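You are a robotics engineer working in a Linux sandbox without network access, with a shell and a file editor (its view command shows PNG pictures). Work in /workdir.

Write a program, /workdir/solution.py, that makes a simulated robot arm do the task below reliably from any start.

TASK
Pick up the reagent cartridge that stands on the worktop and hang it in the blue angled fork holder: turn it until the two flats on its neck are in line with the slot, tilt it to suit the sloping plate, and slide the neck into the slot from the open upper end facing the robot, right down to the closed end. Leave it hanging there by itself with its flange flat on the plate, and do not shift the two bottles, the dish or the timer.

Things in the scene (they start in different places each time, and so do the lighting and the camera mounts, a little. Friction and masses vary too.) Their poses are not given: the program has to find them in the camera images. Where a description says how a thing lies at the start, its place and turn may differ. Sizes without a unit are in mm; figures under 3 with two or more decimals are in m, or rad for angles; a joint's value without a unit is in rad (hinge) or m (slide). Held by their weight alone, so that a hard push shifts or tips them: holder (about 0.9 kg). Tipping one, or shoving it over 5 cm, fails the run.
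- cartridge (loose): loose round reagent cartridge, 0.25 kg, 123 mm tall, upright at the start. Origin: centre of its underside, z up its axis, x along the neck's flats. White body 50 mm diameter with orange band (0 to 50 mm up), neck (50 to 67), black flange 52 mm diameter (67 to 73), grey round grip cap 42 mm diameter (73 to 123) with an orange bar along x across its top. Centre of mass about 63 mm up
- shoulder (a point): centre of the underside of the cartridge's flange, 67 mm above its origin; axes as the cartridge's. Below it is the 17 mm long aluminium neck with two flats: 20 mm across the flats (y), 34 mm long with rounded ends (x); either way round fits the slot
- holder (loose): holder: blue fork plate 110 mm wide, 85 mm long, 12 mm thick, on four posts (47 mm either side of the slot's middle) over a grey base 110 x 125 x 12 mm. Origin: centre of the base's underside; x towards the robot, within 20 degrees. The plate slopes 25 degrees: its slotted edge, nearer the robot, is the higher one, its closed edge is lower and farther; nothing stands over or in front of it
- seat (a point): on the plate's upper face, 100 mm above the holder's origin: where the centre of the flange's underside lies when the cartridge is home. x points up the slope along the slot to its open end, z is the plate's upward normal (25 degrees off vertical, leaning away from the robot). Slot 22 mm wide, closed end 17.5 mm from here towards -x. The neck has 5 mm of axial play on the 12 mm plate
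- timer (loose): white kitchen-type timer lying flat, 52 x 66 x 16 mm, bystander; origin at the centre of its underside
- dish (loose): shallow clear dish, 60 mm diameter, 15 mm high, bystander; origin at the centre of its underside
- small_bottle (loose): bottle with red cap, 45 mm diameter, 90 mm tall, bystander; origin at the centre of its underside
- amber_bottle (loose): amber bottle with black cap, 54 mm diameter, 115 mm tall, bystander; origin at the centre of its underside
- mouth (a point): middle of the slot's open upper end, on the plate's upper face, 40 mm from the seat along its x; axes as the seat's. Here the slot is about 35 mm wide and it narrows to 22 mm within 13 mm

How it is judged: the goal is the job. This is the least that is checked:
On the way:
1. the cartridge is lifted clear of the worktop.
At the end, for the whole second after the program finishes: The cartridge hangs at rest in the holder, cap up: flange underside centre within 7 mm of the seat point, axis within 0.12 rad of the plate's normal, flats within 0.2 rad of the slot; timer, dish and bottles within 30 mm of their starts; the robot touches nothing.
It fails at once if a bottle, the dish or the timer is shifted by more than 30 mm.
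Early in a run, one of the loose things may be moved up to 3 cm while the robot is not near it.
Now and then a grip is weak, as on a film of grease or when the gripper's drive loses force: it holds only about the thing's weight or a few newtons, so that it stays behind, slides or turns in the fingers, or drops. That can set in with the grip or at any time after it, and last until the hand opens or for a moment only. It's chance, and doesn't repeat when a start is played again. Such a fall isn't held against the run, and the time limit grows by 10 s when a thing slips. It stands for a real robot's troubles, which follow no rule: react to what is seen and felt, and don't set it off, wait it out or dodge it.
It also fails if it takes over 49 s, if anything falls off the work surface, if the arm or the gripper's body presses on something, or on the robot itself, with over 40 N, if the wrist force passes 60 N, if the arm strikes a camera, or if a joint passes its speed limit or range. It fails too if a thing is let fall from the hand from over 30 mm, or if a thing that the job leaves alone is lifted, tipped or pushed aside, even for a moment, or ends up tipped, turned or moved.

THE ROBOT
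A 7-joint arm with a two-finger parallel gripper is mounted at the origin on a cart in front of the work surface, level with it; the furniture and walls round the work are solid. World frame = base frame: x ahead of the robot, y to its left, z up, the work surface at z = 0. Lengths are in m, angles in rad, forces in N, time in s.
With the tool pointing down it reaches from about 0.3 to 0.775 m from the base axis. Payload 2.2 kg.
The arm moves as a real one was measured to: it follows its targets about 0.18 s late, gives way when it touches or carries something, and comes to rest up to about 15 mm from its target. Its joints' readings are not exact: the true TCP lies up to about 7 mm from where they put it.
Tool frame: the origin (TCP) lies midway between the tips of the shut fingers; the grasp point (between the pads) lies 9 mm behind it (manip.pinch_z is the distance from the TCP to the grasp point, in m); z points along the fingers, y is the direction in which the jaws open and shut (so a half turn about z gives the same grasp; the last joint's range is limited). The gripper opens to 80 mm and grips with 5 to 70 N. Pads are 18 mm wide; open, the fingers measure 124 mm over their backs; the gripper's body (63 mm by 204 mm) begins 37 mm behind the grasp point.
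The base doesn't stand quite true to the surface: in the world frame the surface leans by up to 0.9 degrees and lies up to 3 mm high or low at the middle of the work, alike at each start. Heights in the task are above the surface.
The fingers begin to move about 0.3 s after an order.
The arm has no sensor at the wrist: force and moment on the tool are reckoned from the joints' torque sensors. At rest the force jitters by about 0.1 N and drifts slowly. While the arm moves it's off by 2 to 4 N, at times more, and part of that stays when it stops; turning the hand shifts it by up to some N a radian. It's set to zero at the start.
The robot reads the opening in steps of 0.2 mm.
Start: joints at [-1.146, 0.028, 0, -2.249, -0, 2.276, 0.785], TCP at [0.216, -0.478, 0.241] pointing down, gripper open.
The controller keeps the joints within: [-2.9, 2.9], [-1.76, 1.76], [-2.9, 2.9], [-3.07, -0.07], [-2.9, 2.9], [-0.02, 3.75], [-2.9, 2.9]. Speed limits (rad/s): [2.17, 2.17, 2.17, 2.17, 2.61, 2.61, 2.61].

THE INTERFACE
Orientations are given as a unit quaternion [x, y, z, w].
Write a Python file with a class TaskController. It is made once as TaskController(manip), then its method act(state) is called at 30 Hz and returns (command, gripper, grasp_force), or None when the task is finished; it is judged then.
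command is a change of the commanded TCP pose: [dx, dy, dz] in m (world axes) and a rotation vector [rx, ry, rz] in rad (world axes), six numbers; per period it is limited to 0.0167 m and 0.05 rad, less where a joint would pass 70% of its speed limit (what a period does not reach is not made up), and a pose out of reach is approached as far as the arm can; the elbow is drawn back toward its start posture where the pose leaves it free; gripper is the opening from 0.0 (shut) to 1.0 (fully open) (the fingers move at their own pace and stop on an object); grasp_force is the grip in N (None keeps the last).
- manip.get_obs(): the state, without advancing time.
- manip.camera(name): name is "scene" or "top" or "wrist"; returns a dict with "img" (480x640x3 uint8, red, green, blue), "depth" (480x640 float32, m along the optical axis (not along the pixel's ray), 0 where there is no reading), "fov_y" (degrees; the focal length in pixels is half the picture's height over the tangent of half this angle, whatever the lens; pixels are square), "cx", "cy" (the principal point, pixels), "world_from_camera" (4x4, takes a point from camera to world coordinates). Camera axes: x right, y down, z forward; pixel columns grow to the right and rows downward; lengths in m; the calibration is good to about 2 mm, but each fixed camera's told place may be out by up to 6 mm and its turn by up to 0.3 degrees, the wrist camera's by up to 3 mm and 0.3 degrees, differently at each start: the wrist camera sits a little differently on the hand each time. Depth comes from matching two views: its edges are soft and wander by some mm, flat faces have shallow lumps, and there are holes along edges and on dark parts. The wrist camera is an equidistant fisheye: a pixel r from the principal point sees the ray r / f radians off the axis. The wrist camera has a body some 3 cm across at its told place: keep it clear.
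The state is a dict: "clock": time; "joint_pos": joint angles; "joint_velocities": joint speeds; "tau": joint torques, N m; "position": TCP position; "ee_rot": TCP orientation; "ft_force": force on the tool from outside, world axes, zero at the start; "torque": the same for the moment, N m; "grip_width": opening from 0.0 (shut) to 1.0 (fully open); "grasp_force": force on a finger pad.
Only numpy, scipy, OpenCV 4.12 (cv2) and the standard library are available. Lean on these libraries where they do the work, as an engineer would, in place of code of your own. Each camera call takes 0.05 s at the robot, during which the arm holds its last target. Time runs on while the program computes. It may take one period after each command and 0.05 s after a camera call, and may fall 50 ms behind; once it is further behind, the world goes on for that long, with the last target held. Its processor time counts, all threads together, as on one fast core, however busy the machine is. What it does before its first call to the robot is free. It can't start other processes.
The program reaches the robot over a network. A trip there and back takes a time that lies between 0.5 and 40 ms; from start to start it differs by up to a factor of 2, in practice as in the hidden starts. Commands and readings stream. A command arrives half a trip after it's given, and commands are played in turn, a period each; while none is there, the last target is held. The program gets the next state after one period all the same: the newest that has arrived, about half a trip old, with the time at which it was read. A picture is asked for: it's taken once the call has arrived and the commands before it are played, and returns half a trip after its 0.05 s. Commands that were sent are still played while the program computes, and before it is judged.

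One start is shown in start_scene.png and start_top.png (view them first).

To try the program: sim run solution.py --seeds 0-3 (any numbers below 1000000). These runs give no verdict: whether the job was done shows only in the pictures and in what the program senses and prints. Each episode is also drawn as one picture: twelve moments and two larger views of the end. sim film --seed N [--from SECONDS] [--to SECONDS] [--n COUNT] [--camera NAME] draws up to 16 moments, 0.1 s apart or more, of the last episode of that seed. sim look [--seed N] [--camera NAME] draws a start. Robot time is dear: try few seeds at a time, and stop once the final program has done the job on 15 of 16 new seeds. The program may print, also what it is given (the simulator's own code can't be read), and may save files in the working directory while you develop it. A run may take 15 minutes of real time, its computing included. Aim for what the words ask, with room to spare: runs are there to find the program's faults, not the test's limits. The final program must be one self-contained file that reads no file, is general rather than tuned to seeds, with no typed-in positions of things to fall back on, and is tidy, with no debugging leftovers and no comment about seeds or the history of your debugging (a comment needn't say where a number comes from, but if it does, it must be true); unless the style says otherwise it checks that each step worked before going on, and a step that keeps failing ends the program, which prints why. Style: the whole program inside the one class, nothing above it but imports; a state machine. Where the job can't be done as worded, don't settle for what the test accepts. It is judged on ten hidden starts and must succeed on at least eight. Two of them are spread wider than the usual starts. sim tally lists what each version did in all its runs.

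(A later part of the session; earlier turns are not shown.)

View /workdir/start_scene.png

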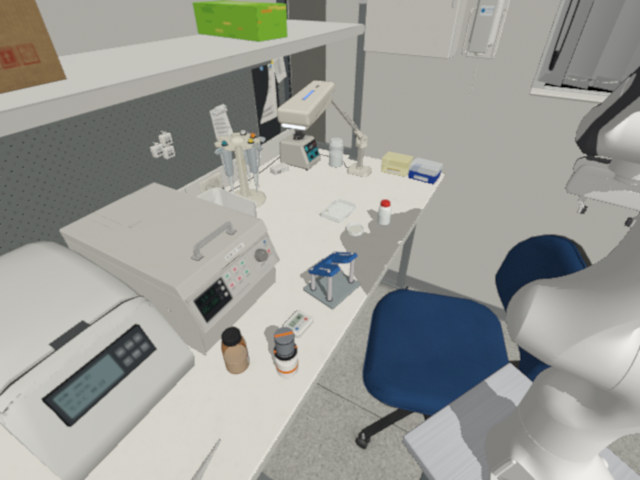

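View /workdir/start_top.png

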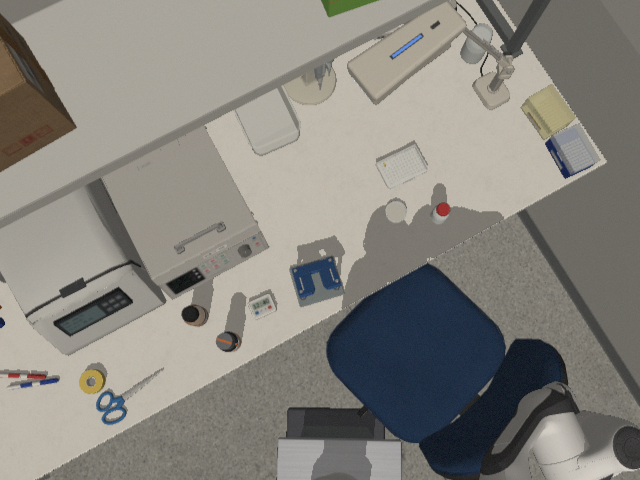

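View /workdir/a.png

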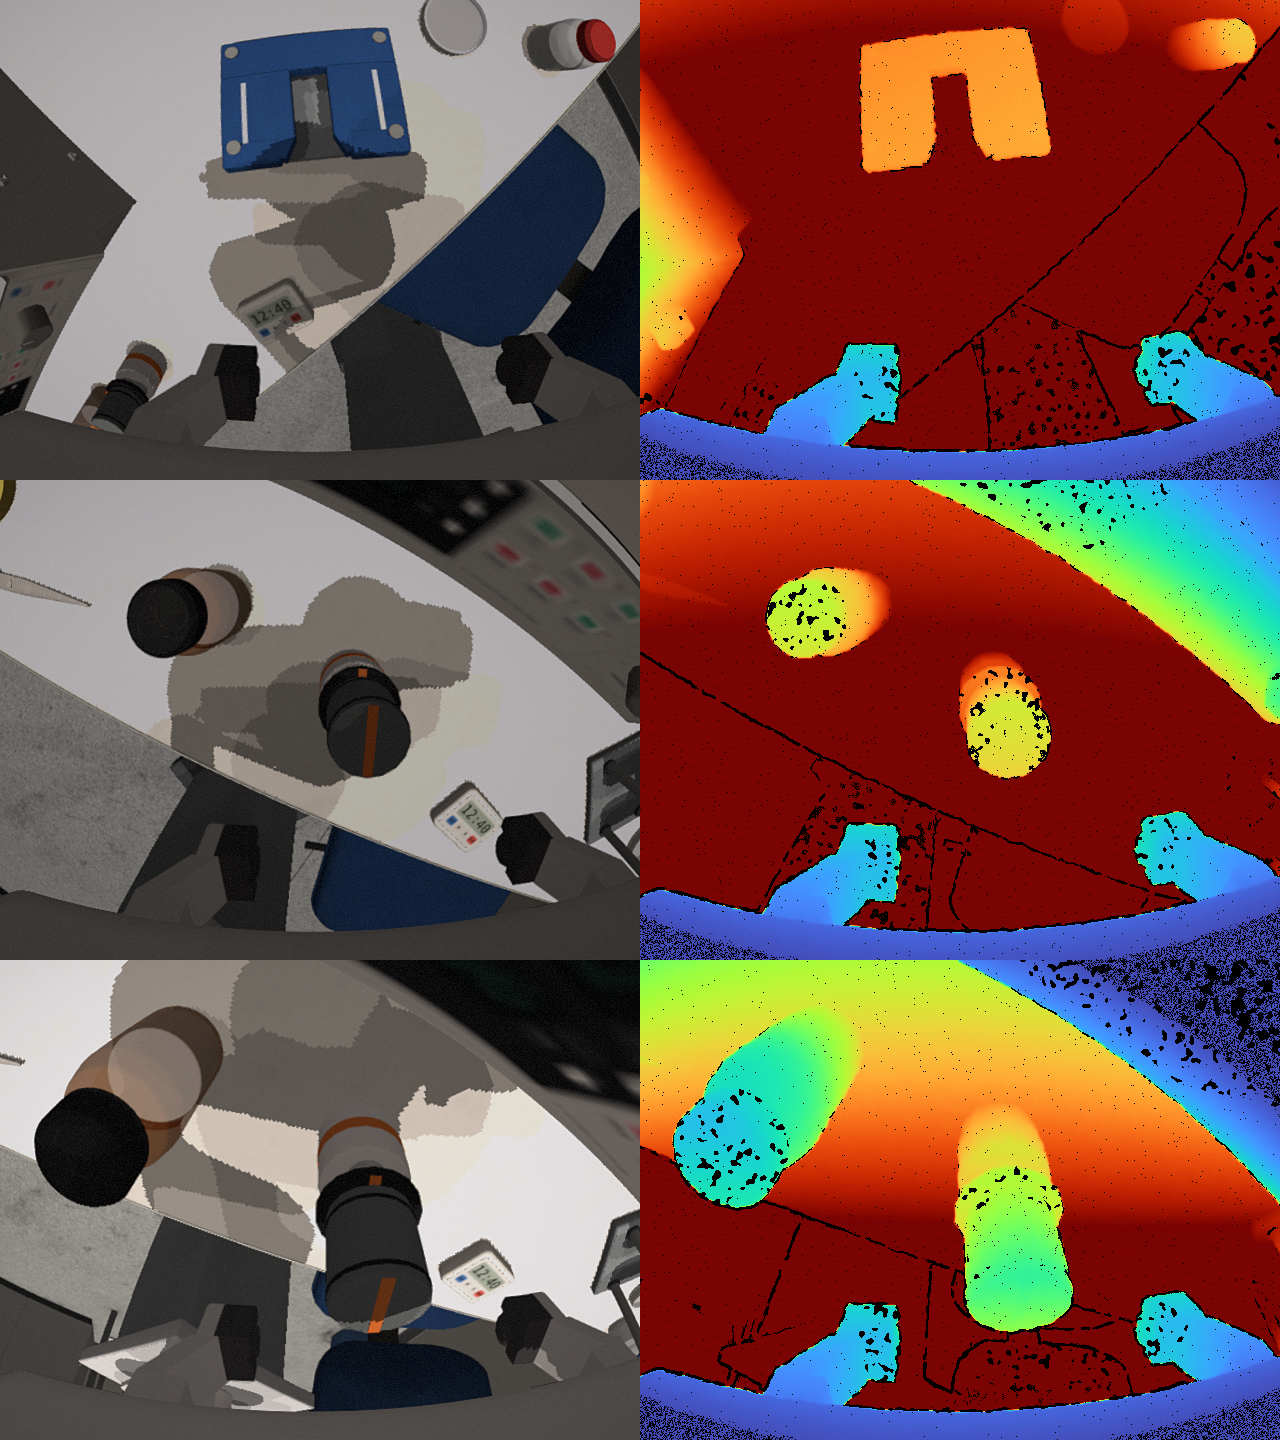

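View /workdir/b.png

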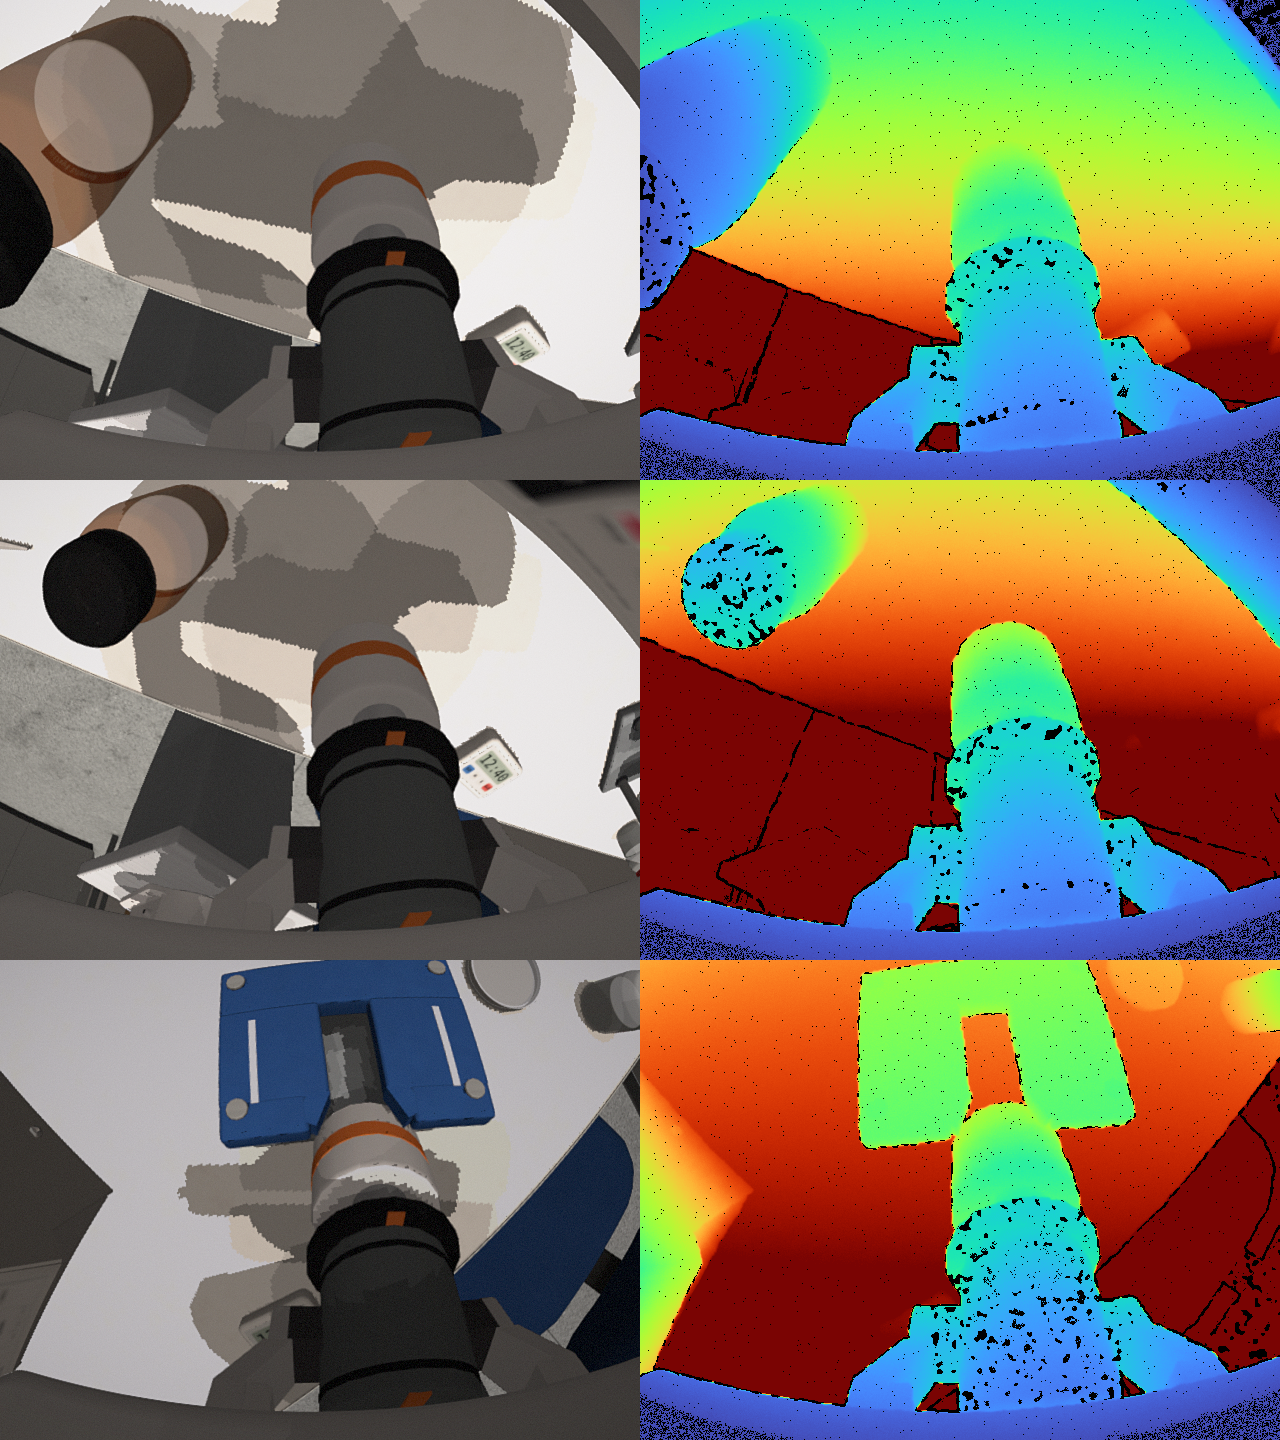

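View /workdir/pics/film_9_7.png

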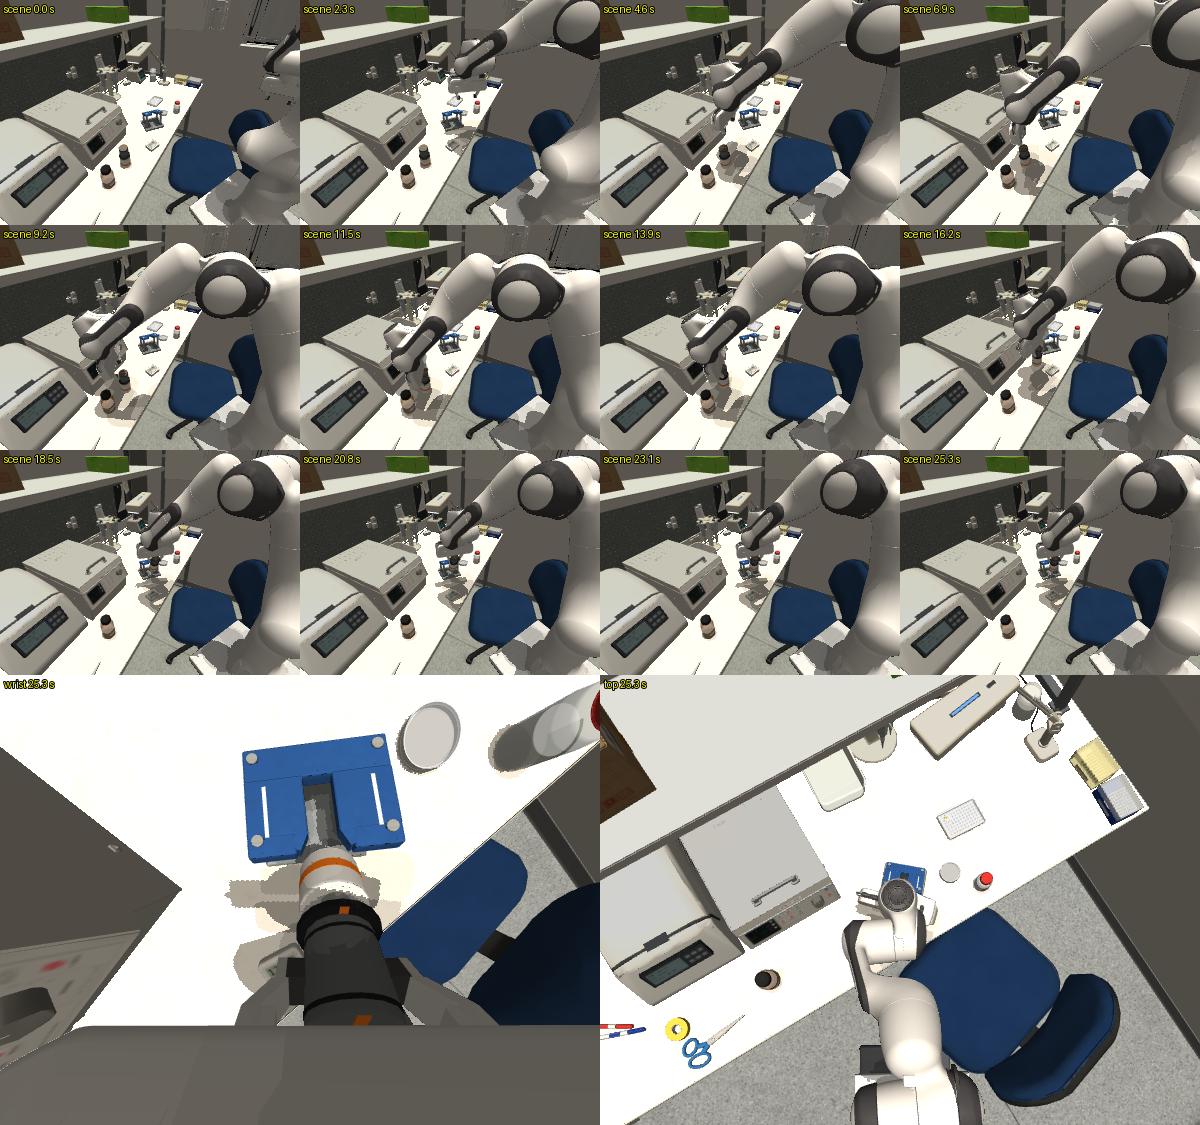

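```bash
cd /workdir; cat > kin.py <<'E'
import numpy as np
from scipy.spatial.transform import Rotation as R
DH=[(0,.333,0),(0,0,-1),(0,.316,1),(.0825,0,1),(-.0825,.384,-1),(0,0,1),(.088,0,1)]
def fk(q,L=.107+.1122):
    T=np.eye(4);Ts=[]
    for (a,d,s),t in zip(DH,q):
        ca,sa=(1,0) if s==0 else (0,s);c,n=np.cos(t),np.sin(t)
        T=T@np.array([[c,-n,0,a],[n*ca,c*ca,-sa,-sa*d],[n*sa,c*sa,ca,ca*d],[0,0,0,1]]);Ts.append(T)
    E=np.eye(4);E[:3,:3]=R.from_euler('z',-np.pi/4).as_matrix();E[2,3]=L;T=T@E
    J=np.array([np.r_[np.cross(t[:3,2],T[:3,3]-t[:3,3]),t[:3,2]] for t in Ts]).T
    return T,J,Ts
E
cat > v4.py <<'E'
import numpy as np,cv2,pickle,glob
from kin import *
np.set_printoptions(precision=1,suppress=True,linewidth=200)
log,pics=pickle.load(open(sorted(glob.glob('data/e*.pkl'))[-1],'rb'))
for i in(0,100,300):
    st=log[i][0];T,J,_=fk(st['joint_pos']);print(1000*(T[:3,3]-st['position']),1000*(R.from_matrix(T[:3,:3])*R.from_quat(st['ee_rot']).inv()).as_rotvec())
p=log[0][0]['position'].copy();r=R.from_quat(log[0][0]['ee_rot'])
for i,(st,_,_,c) in enumerate(log):
    T,J,_=fk(st['joint_pos']);e=np.r_[p-st['position'],(r*R.from_quat(st['ee_rot']).inv()).as_rotvec()]
    Jr=np.delete(J,2,1)
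    if i%5==0 and i>130: print('%5.2f'%st['clock'],' '.join('%6.1f'%x for x in 1000*np.linalg.solve(Jr,e)),'|',' '.join('%6.0f'%x for x in 1000*st['joint_velocities']),'| %.3f'%st['joint_pos'][2])
    p=p+c[:3];r=R.from_rotvec(c[3:])*r
c=pics['p0']['wrist']['img'];cv2.imwrite('a.png',cv2.resize((255*(c[:260,190:520,::-1]/255.)**.7).astype('u1'),None,fx=4,fy=4,interpolation=cv2.INTER_CUBIC))
E
python3 v4.py
```

View /workdir/a.png

```text
[-0. -0.  0.] [-0.  0.  0.]
[ 0. -0. -0.] [-0.  0.  0.]
[ 0. -0.  0.] [0. 0. 0.]
 4.78   38.1  -15.9  -33.0   -6.1   31.2 -115.8 |    302      0     32    -47      0     55   -450 | 0.430
 4.94    3.5  -12.6  -26.1   -8.0   25.6  -65.4 |    167      1      0    -10      1     16   -232 | 0.431
 5.11   -9.0  -13.5  -25.8   -5.3   24.2  -42.7 |    110     -0   -118      2      1      9    -99 | 0.422
 5.28   -4.4  -15.2  -26.0    0.8   23.3  -34.1 |    107     -2   -141     -0     -3      9    -56 | 0.399
 5.44   -1.7  -16.8  -26.1    6.7   22.3  -32.4 |    125     -1   -128      1      1      8    -18 | 0.376
 5.61   -3.1  -25.2  -36.8   15.7   30.0  -46.6 |    122      1   -118     -1     -0     15    -35 | 0.355
 5.78   -4.9  -35.5  -48.8   27.3   34.8  -55.3 |    101     -1   -106    -20      1     50    -77 | 0.337
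 5.94   -5.1  -44.6  -54.6   39.5   32.3  -56.4 |     88    -24   -102    -51     37     52    -84 | 0.320
 6.11   -4.2  -46.8  -53.1   42.6   27.7  -51.9 |     89    -55    -96    -55     75     23    -72 | 0.303
 6.28   -3.3  -42.0  -47.8   39.4   25.1  -46.1 |     90    -60    -93    -42     66      2    -41 | 0.288
 6.44   -2.9  -34.4  -42.0   35.4   24.3  -42.4 |     89    -37    -91    -23     42      1    -15 | 0.272
 6.82   -0.1  -18.1  -24.8   19.3    6.7  -31.0 |     34      0    -37     -1      1     -0     -1 | 0.251
 6.98    9.2   26.7   24.6  -25.5  -50.6    9.1 |    107      0    -88      0     -0    -85      0 | 0.240
 7.15   17.7   85.0   91.0  -77.0  -98.6   60.4 |    167    116   -109    105   -119   -324     16 | 0.223
 7.32   22.4  117.9  129.0  -87.1 -119.0   80.5 |    205    331   -116    362   -238   -477    191 | 0.204
 7.48   21.2  114.5  129.8  -71.4 -114.1   68.6 |    213    422   -120    453   -192   -490    182 | 0.184
 7.65   14.4   79.1   96.9  -47.8  -81.9   46.0 |    178    367   -118    396   -106   -369    112 | 0.164
 7.82    6.2   32.8   49.1  -28.6  -41.2   26.9 |    118    187    -97    201    -12   -137     26 | 0.146
 7.98    4.6   16.1   29.4  -21.8  -28.4   21.1 |     72     28    -79     56      0    -36     -2 | 0.132
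 8.15    8.8   41.8   62.1  -34.8  -49.3   40.3 |     86     22    -90     76     -1    -86     25 | 0.119
 8.32   10.4   56.0   74.3  -40.0  -50.8   45.0 |    108    109    -97    177    -29   -139     72 | 0.103
 8.48    8.8   50.8   64.7  -35.8  -41.6   37.8 |    103    146    -90    184    -26   -101     64 | 0.087
 8.65    6.3   33.7   45.2  -29.3  -31.4   28.1 |     80    113    -78    123     -4    -45     29 | 0.073
 8.82    4.7   16.3   26.5  -23.4  -23.8   20.9 |     56     38    -61     42      2     -9      0 | 0.062
 8.98    4.0    5.9   14.2  -16.7  -18.7   14.8 |     43     -0    -46      4     -0      1      2 | 0.053
 9.36    2.3    8.4    6.2  -13.8   -7.7   12.8 |     19     -2    -23      0      1     -1     -1 | 0.044
 9.53   -0.2   14.6  -13.1  -14.5   18.8   13.5 |     28     19    -40      1      1      2      0 | 0.038
 9.69   -2.5   15.1  -36.7  -15.3   50.1   14.5 |     26     87    -48    -22      0     82     -2 | 0.031
 9.86   -2.9   10.1  -46.9  -16.0   58.9   15.4 |     20    110    -53   -101      1    197     -0 | 0.023
10.03   -1.6    3.8  -42.9  -15.8   51.3   15.6 |     15     93    -47   -108     -2    193     -2 | 0.014
10.19    0.7   -3.7  -32.4  -13.7   34.4   14.4 |     19     56    -40    -72     -1    127     -1 | 0.007
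10.36    2.3   -8.7  -24.3  -10.6   21.7   12.4 |     27      6    -29    -21     -0     34      1 | 0.001
10.53    1.7  -11.9  -29.3   -6.7   24.9    9.4 |     28     -1    -26     -1      2      3     -1 | -0.003
10.69   -0.3  -27.4  -56.3    3.3   44.5    1.1 |     11      1    -10    -40     -1     76     -0 | -0.007
10.86   -1.6  -42.3  -70.4   12.4   45.4   -6.9 |     -2     -7     -3    -93     -0    124      1 | -0.007
11.03   -2.3  -51.7  -70.4   22.0   35.8  -15.4 |      1    -56     -3   -115      1     88      0 | -0.008
11.19   -3.2  -49.2  -62.0   27.9   26.4  -24.0 |      3    -92      0    -94     40     22     -2 | -0.008
11.36   -4.1  -38.2  -49.9   27.5   23.1  -32.5 |     -1    -75     -3    -59     38      0      1 | -0.008
11.73   -4.1  -26.7  -38.9   22.5   21.1  -37.2 |     -0     -0     -2     -4      2      1     -5 | -0.009
11.90   -3.8  -26.7  -38.6   22.2   21.1  -36.7 |      1      1     -3     -2      5      0     -3 | -0.009
12.07   -3.3  -26.7  -38.5   21.6   21.1  -36.0 |     -1     -0     -6     -1      6      2     -6 | -0.010
12.23   -2.7  -26.7  -38.5   21.0   21.1  -35.3 |      1      1     -6     -1      6     -1     -6 | -0.011
12.40   -2.0  -26.6  -38.6   21.0   21.0  -34.9 |      6     -0    -14     -0     -2      3     -8 | -0.012
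12.57   -1.5  -26.6  -38.3   20.9   20.9  -34.4 |     10     -2    -10     -0      6      0     -2 | -0.014
12.73   -1.6  -26.6  -38.3   21.0   21.0  -34.6 |      9     -2    -10     -3      6     -2     -3 | -0.016
12.90   -1.6  -26.6  -38.3   21.1   21.0  -34.6 |      8     -0     -8      0      6     -0     -3 | -0.017
13.28   -1.4  -36.5  -38.6   21.9   11.5  -36.1 |      7     -0     -3     -2      2     -0     -2 | -0.019
13.45   -1.1  -59.8  -39.1   23.1  -12.5  -39.2 |      8    -33     -7     -0      7      0     -8 | -0.020
13.62   -0.7  -77.0  -37.9   25.0  -38.5  -42.2 |      9   -140     -7      1      9   -114    -20 | -0.021
13.78   -0.5  -75.4  -32.7   25.7  -44.5  -42.8 |      9   -215     -3      0     12   -202    -25 | -0.022
13.95   -0.8  -60.1  -25.8   25.0  -38.2  -41.6 |      9   -204      0     -1     11   -193    -25 | -0.023
14.12   -1.5  -39.0  -21.7   23.8  -22.7  -39.1 |      6   -134     -2      1      8   -128    -16 | -0.023
14.28   -2.0  -25.1  -21.1   22.7  -10.3  -37.0 |      3    -31     -3      0      2    -30     -6 | -0.023
14.45   -2.1  -24.1  -21.0   22.6   -8.7  -36.6 |      2      3     -2     -1      0      1     -1 | -0.024
14.62   -2.0  -24.0  -21.0   22.7   -8.4  -36.5 |      0     -1     -2      2     -1     -3     -2 | -0.024
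14.99   -3.2  -24.6  -22.0   22.8   -7.2  -34.9 |      1     -2      2     -1     -1      0     -0 | -0.024
15.16  -14.6  -31.1  -32.1   24.1    4.9  -18.3 |      1     -0    -26      2     17      1      0 | -0.026
15.32  -29.8  -43.3  -51.3   25.3   28.8   11.9 |     -1      0   -103     -5     57     -1     -1 | -0.036
15.49  -42.5  -56.0  -70.7   26.7   53.5   47.2 |    -44    -41   -137    -76     74    125    105 | -0.058
15.66  -51.2  -62.8  -81.0   28.5   66.2   68.2 |   -116    -81   -132   -137     78    208    223 | -0.080
15.82  -56.2  -64.3  -84.0   30.1   74.2   81.5 |   -152    -95   -143   -163     86    256    288 | -0.103
15.99  -59.2  -62.3  -82.1   31.3   79.3   89.8 |   -173    -94   -146   -167     96    291    332 | -0.127
16.16  -60.3  -57.9  -76.7   32.6   81.7   94.0 |   -188    -80   -143   -157    104    312    360 | -0.151
16.32  -59.1  -51.9  -69.0   33.8   81.7   94.7 |   -198    -56   -133   -130    110    318    373 | -0.174
16.49  -55.7  -45.1  -60.2   34.9   79.3   92.2 |   -203    -30   -119   -103    114    315    371 | -0.195
16.66  -50.3  -38.6  -51.5   35.7   74.8   86.8 |   -198     -6    -95    -69    115    297    358 | -0.212
16.82  -43.2  -32.2  -43.0   35.7   68.5   78.5 |   -190     -0    -69    -50    107    265    335 | -0.226
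16.99  -34.8  -24.8  -34.7   34.6   61.0   67.3 |   -176      1    -38    -32     93    219    297 | -0.234
17.16  -25.3  -18.2  -27.7   32.1   52.2   53.1 |   -157      0     -9    -19     66    170    250 | -0.238
17.32  -14.3  -14.0  -23.1   29.2   41.9   35.2 |   -116      0      1    -10     33    114    186 | -0.238
17.49   -1.8  -13.0  -21.4   27.7   30.8   14.4 |    -59      0     -0     -4     -1     48    100 | -0.238
17.66    2.7  -13.3  -21.3   25.4   27.1    5.2 |    -56     -0     56     -2     -1      7     44 | -0.234
17.82    3.1   -6.3  -11.8   24.9   23.4   11.7 |    -59     -0     73     -0      0      5     37 | -0.222
17.99    3.2    5.4    4.0   24.2   18.0   17.4 |    -52      1     74     -1      0      2     89 | -0.210
18.16    1.0   16.3   19.8   20.3   12.1   14.8 |    -47      8     66      0     -2     10     84 | -0.198
18.32   -1.6   24.0   34.6   14.2    4.9   10.5 |    -50     29     60     26      1     -0     50 | -0.188
18.49   -2.8   25.2   39.8    6.2   -1.5    8.8 |    -55     50     51     71     -0     -3     18 | -0.179
18.66   -2.6   20.4   36.0   -3.6   -7.9   10.9 |    -50     52     45     71     -0      0     -1 | -0.170
18.82   -2.3   13.4   29.4  -14.8  -14.3   14.8 |    -43     28     40     41     -0     -1      1 | -0.163
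18.99   -2.2    7.6   24.5  -22.1  -20.4   19.2 |    -37      3     35      7    -50     -7      9 | -0.157
19.16   -2.2    3.8   21.5  -21.7  -22.4   20.7 |    -31     -0     31      6    -57    -31     24 | -0.151
19.53   -1.8   -1.6   20.2  -16.0  -21.7   18.7 |     -9      0      9      3     -5     -4      1 | -0.143
19.70   -1.8   -7.3   15.2  -16.0  -22.0   19.1 |    -27     -0     26     18    -20    -19     13 | -0.140
19.87   -1.9  -13.2    8.8  -15.9  -20.2   18.8 |    -31     -1     32      6    -17    -13     16 | -0.135
20.03   -2.0  -19.2    3.3  -16.1  -19.4   18.5 |    -31      1     34     -0    -16      1     14 | -0.129
20.20   -1.9  -24.3   -1.8  -16.3  -18.6   18.3 |    -33    -12     33     -1    -15    -11     11 | -0.124
20.37   -2.0  -26.7   -6.7  -16.9  -15.1   18.3 |    -30    -21     32     -2    -14    -19      9 | -0.118
20.53   -2.5  -27.6  -11.7  -17.7  -10.1   18.4 |    -28    -15     31      1    -14    -12     11 | -0.113
20.70    0.9  -26.8  -13.1  -18.3   -7.9   22.2 |    -20     -5     31     -0    -17      1     24 | -0.108
20.87   -0.5  -28.3  -17.8  -17.5   -4.4   20.1 |    -15     -3     27      0    -22     -1     27 | -0.104
21.03   -1.5  -29.7  -22.6  -16.3   -0.9   18.0 |    -21     -1     23      1    -13     -1     11 | -0.100
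21.20   -1.4  -31.5  -27.5  -15.7    2.6   17.2 |    -25      0     20      1    -10      1      4 | -0.096
21.37   -1.0  -33.4  -32.3  -15.8    6.2   17.3 |    -22      0     24     -0     -8     -1      2 | -0.093
21.53   -0.7  -35.2  -36.4  -16.0    9.7   17.6 |    -19      0     20     -8     -9     -1      3 | -0.089
21.70   -0.3  -40.1  -42.8  -16.5   13.8   18.3 |    -18     -1     20    -13    -11     -0      4 | -0.086
21.87   -0.2  -42.9  -45.8  -16.5   18.3   18.5 |    -14    -24     17    -39    -13     -1     10 | -0.083
22.03   -0.4  -40.8  -43.4  -16.1   23.0   18.1 |    -16    -31     14    -32    -12     -1      8 | -0.080
22.20   -0.7  -36.6  -40.3  -15.8   27.7   17.7 |    -15    -21     15    -18     -9      2      6 | -0.078
22.37   -0.8  -33.1  -37.8  -15.6   29.5   17.5 |    -13     -2     15     -8     -8     23      4 | -0.075
22.53   -0.8  -31.0  -35.5  -15.5   28.0   17.5 |    -13      2     13     -6     -7     22      3 | -0.073
22.70   -0.7  -29.0  -33.2  -15.4   26.0   17.6 |    -12     -1     14     -3     -6      9      5 | -0.071
22.87   -0.8  -24.2  -33.1  -15.1   29.7   17.5 |    -11     -0     12     -4     -3     10      3 | -0.069
23.03   -0.8  -20.4  -28.9  -15.0   28.0   17.6 |    -10      1     11    -15     -4     16      6 | -0.067
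23.20   -0.9  -16.7  -23.9  -14.9   26.3   17.5 |     -9     -1     11     -6     -6      3      5 | -0.065
23.37   -1.0  -12.9  -20.0  -14.8   25.7   17.4 |    -10      1     11      1     -4     -2      6 | -0.063
23.53   -1.0   -9.2  -16.3  -14.7   25.1   17.4 |     -8     -0      8     -0     -3      1      3 | -0.062
23.70   -1.1   -5.5  -12.5  -14.6   24.6   17.4 |     -9     -0      9     -1     -5     -1      1 | -0.060
```

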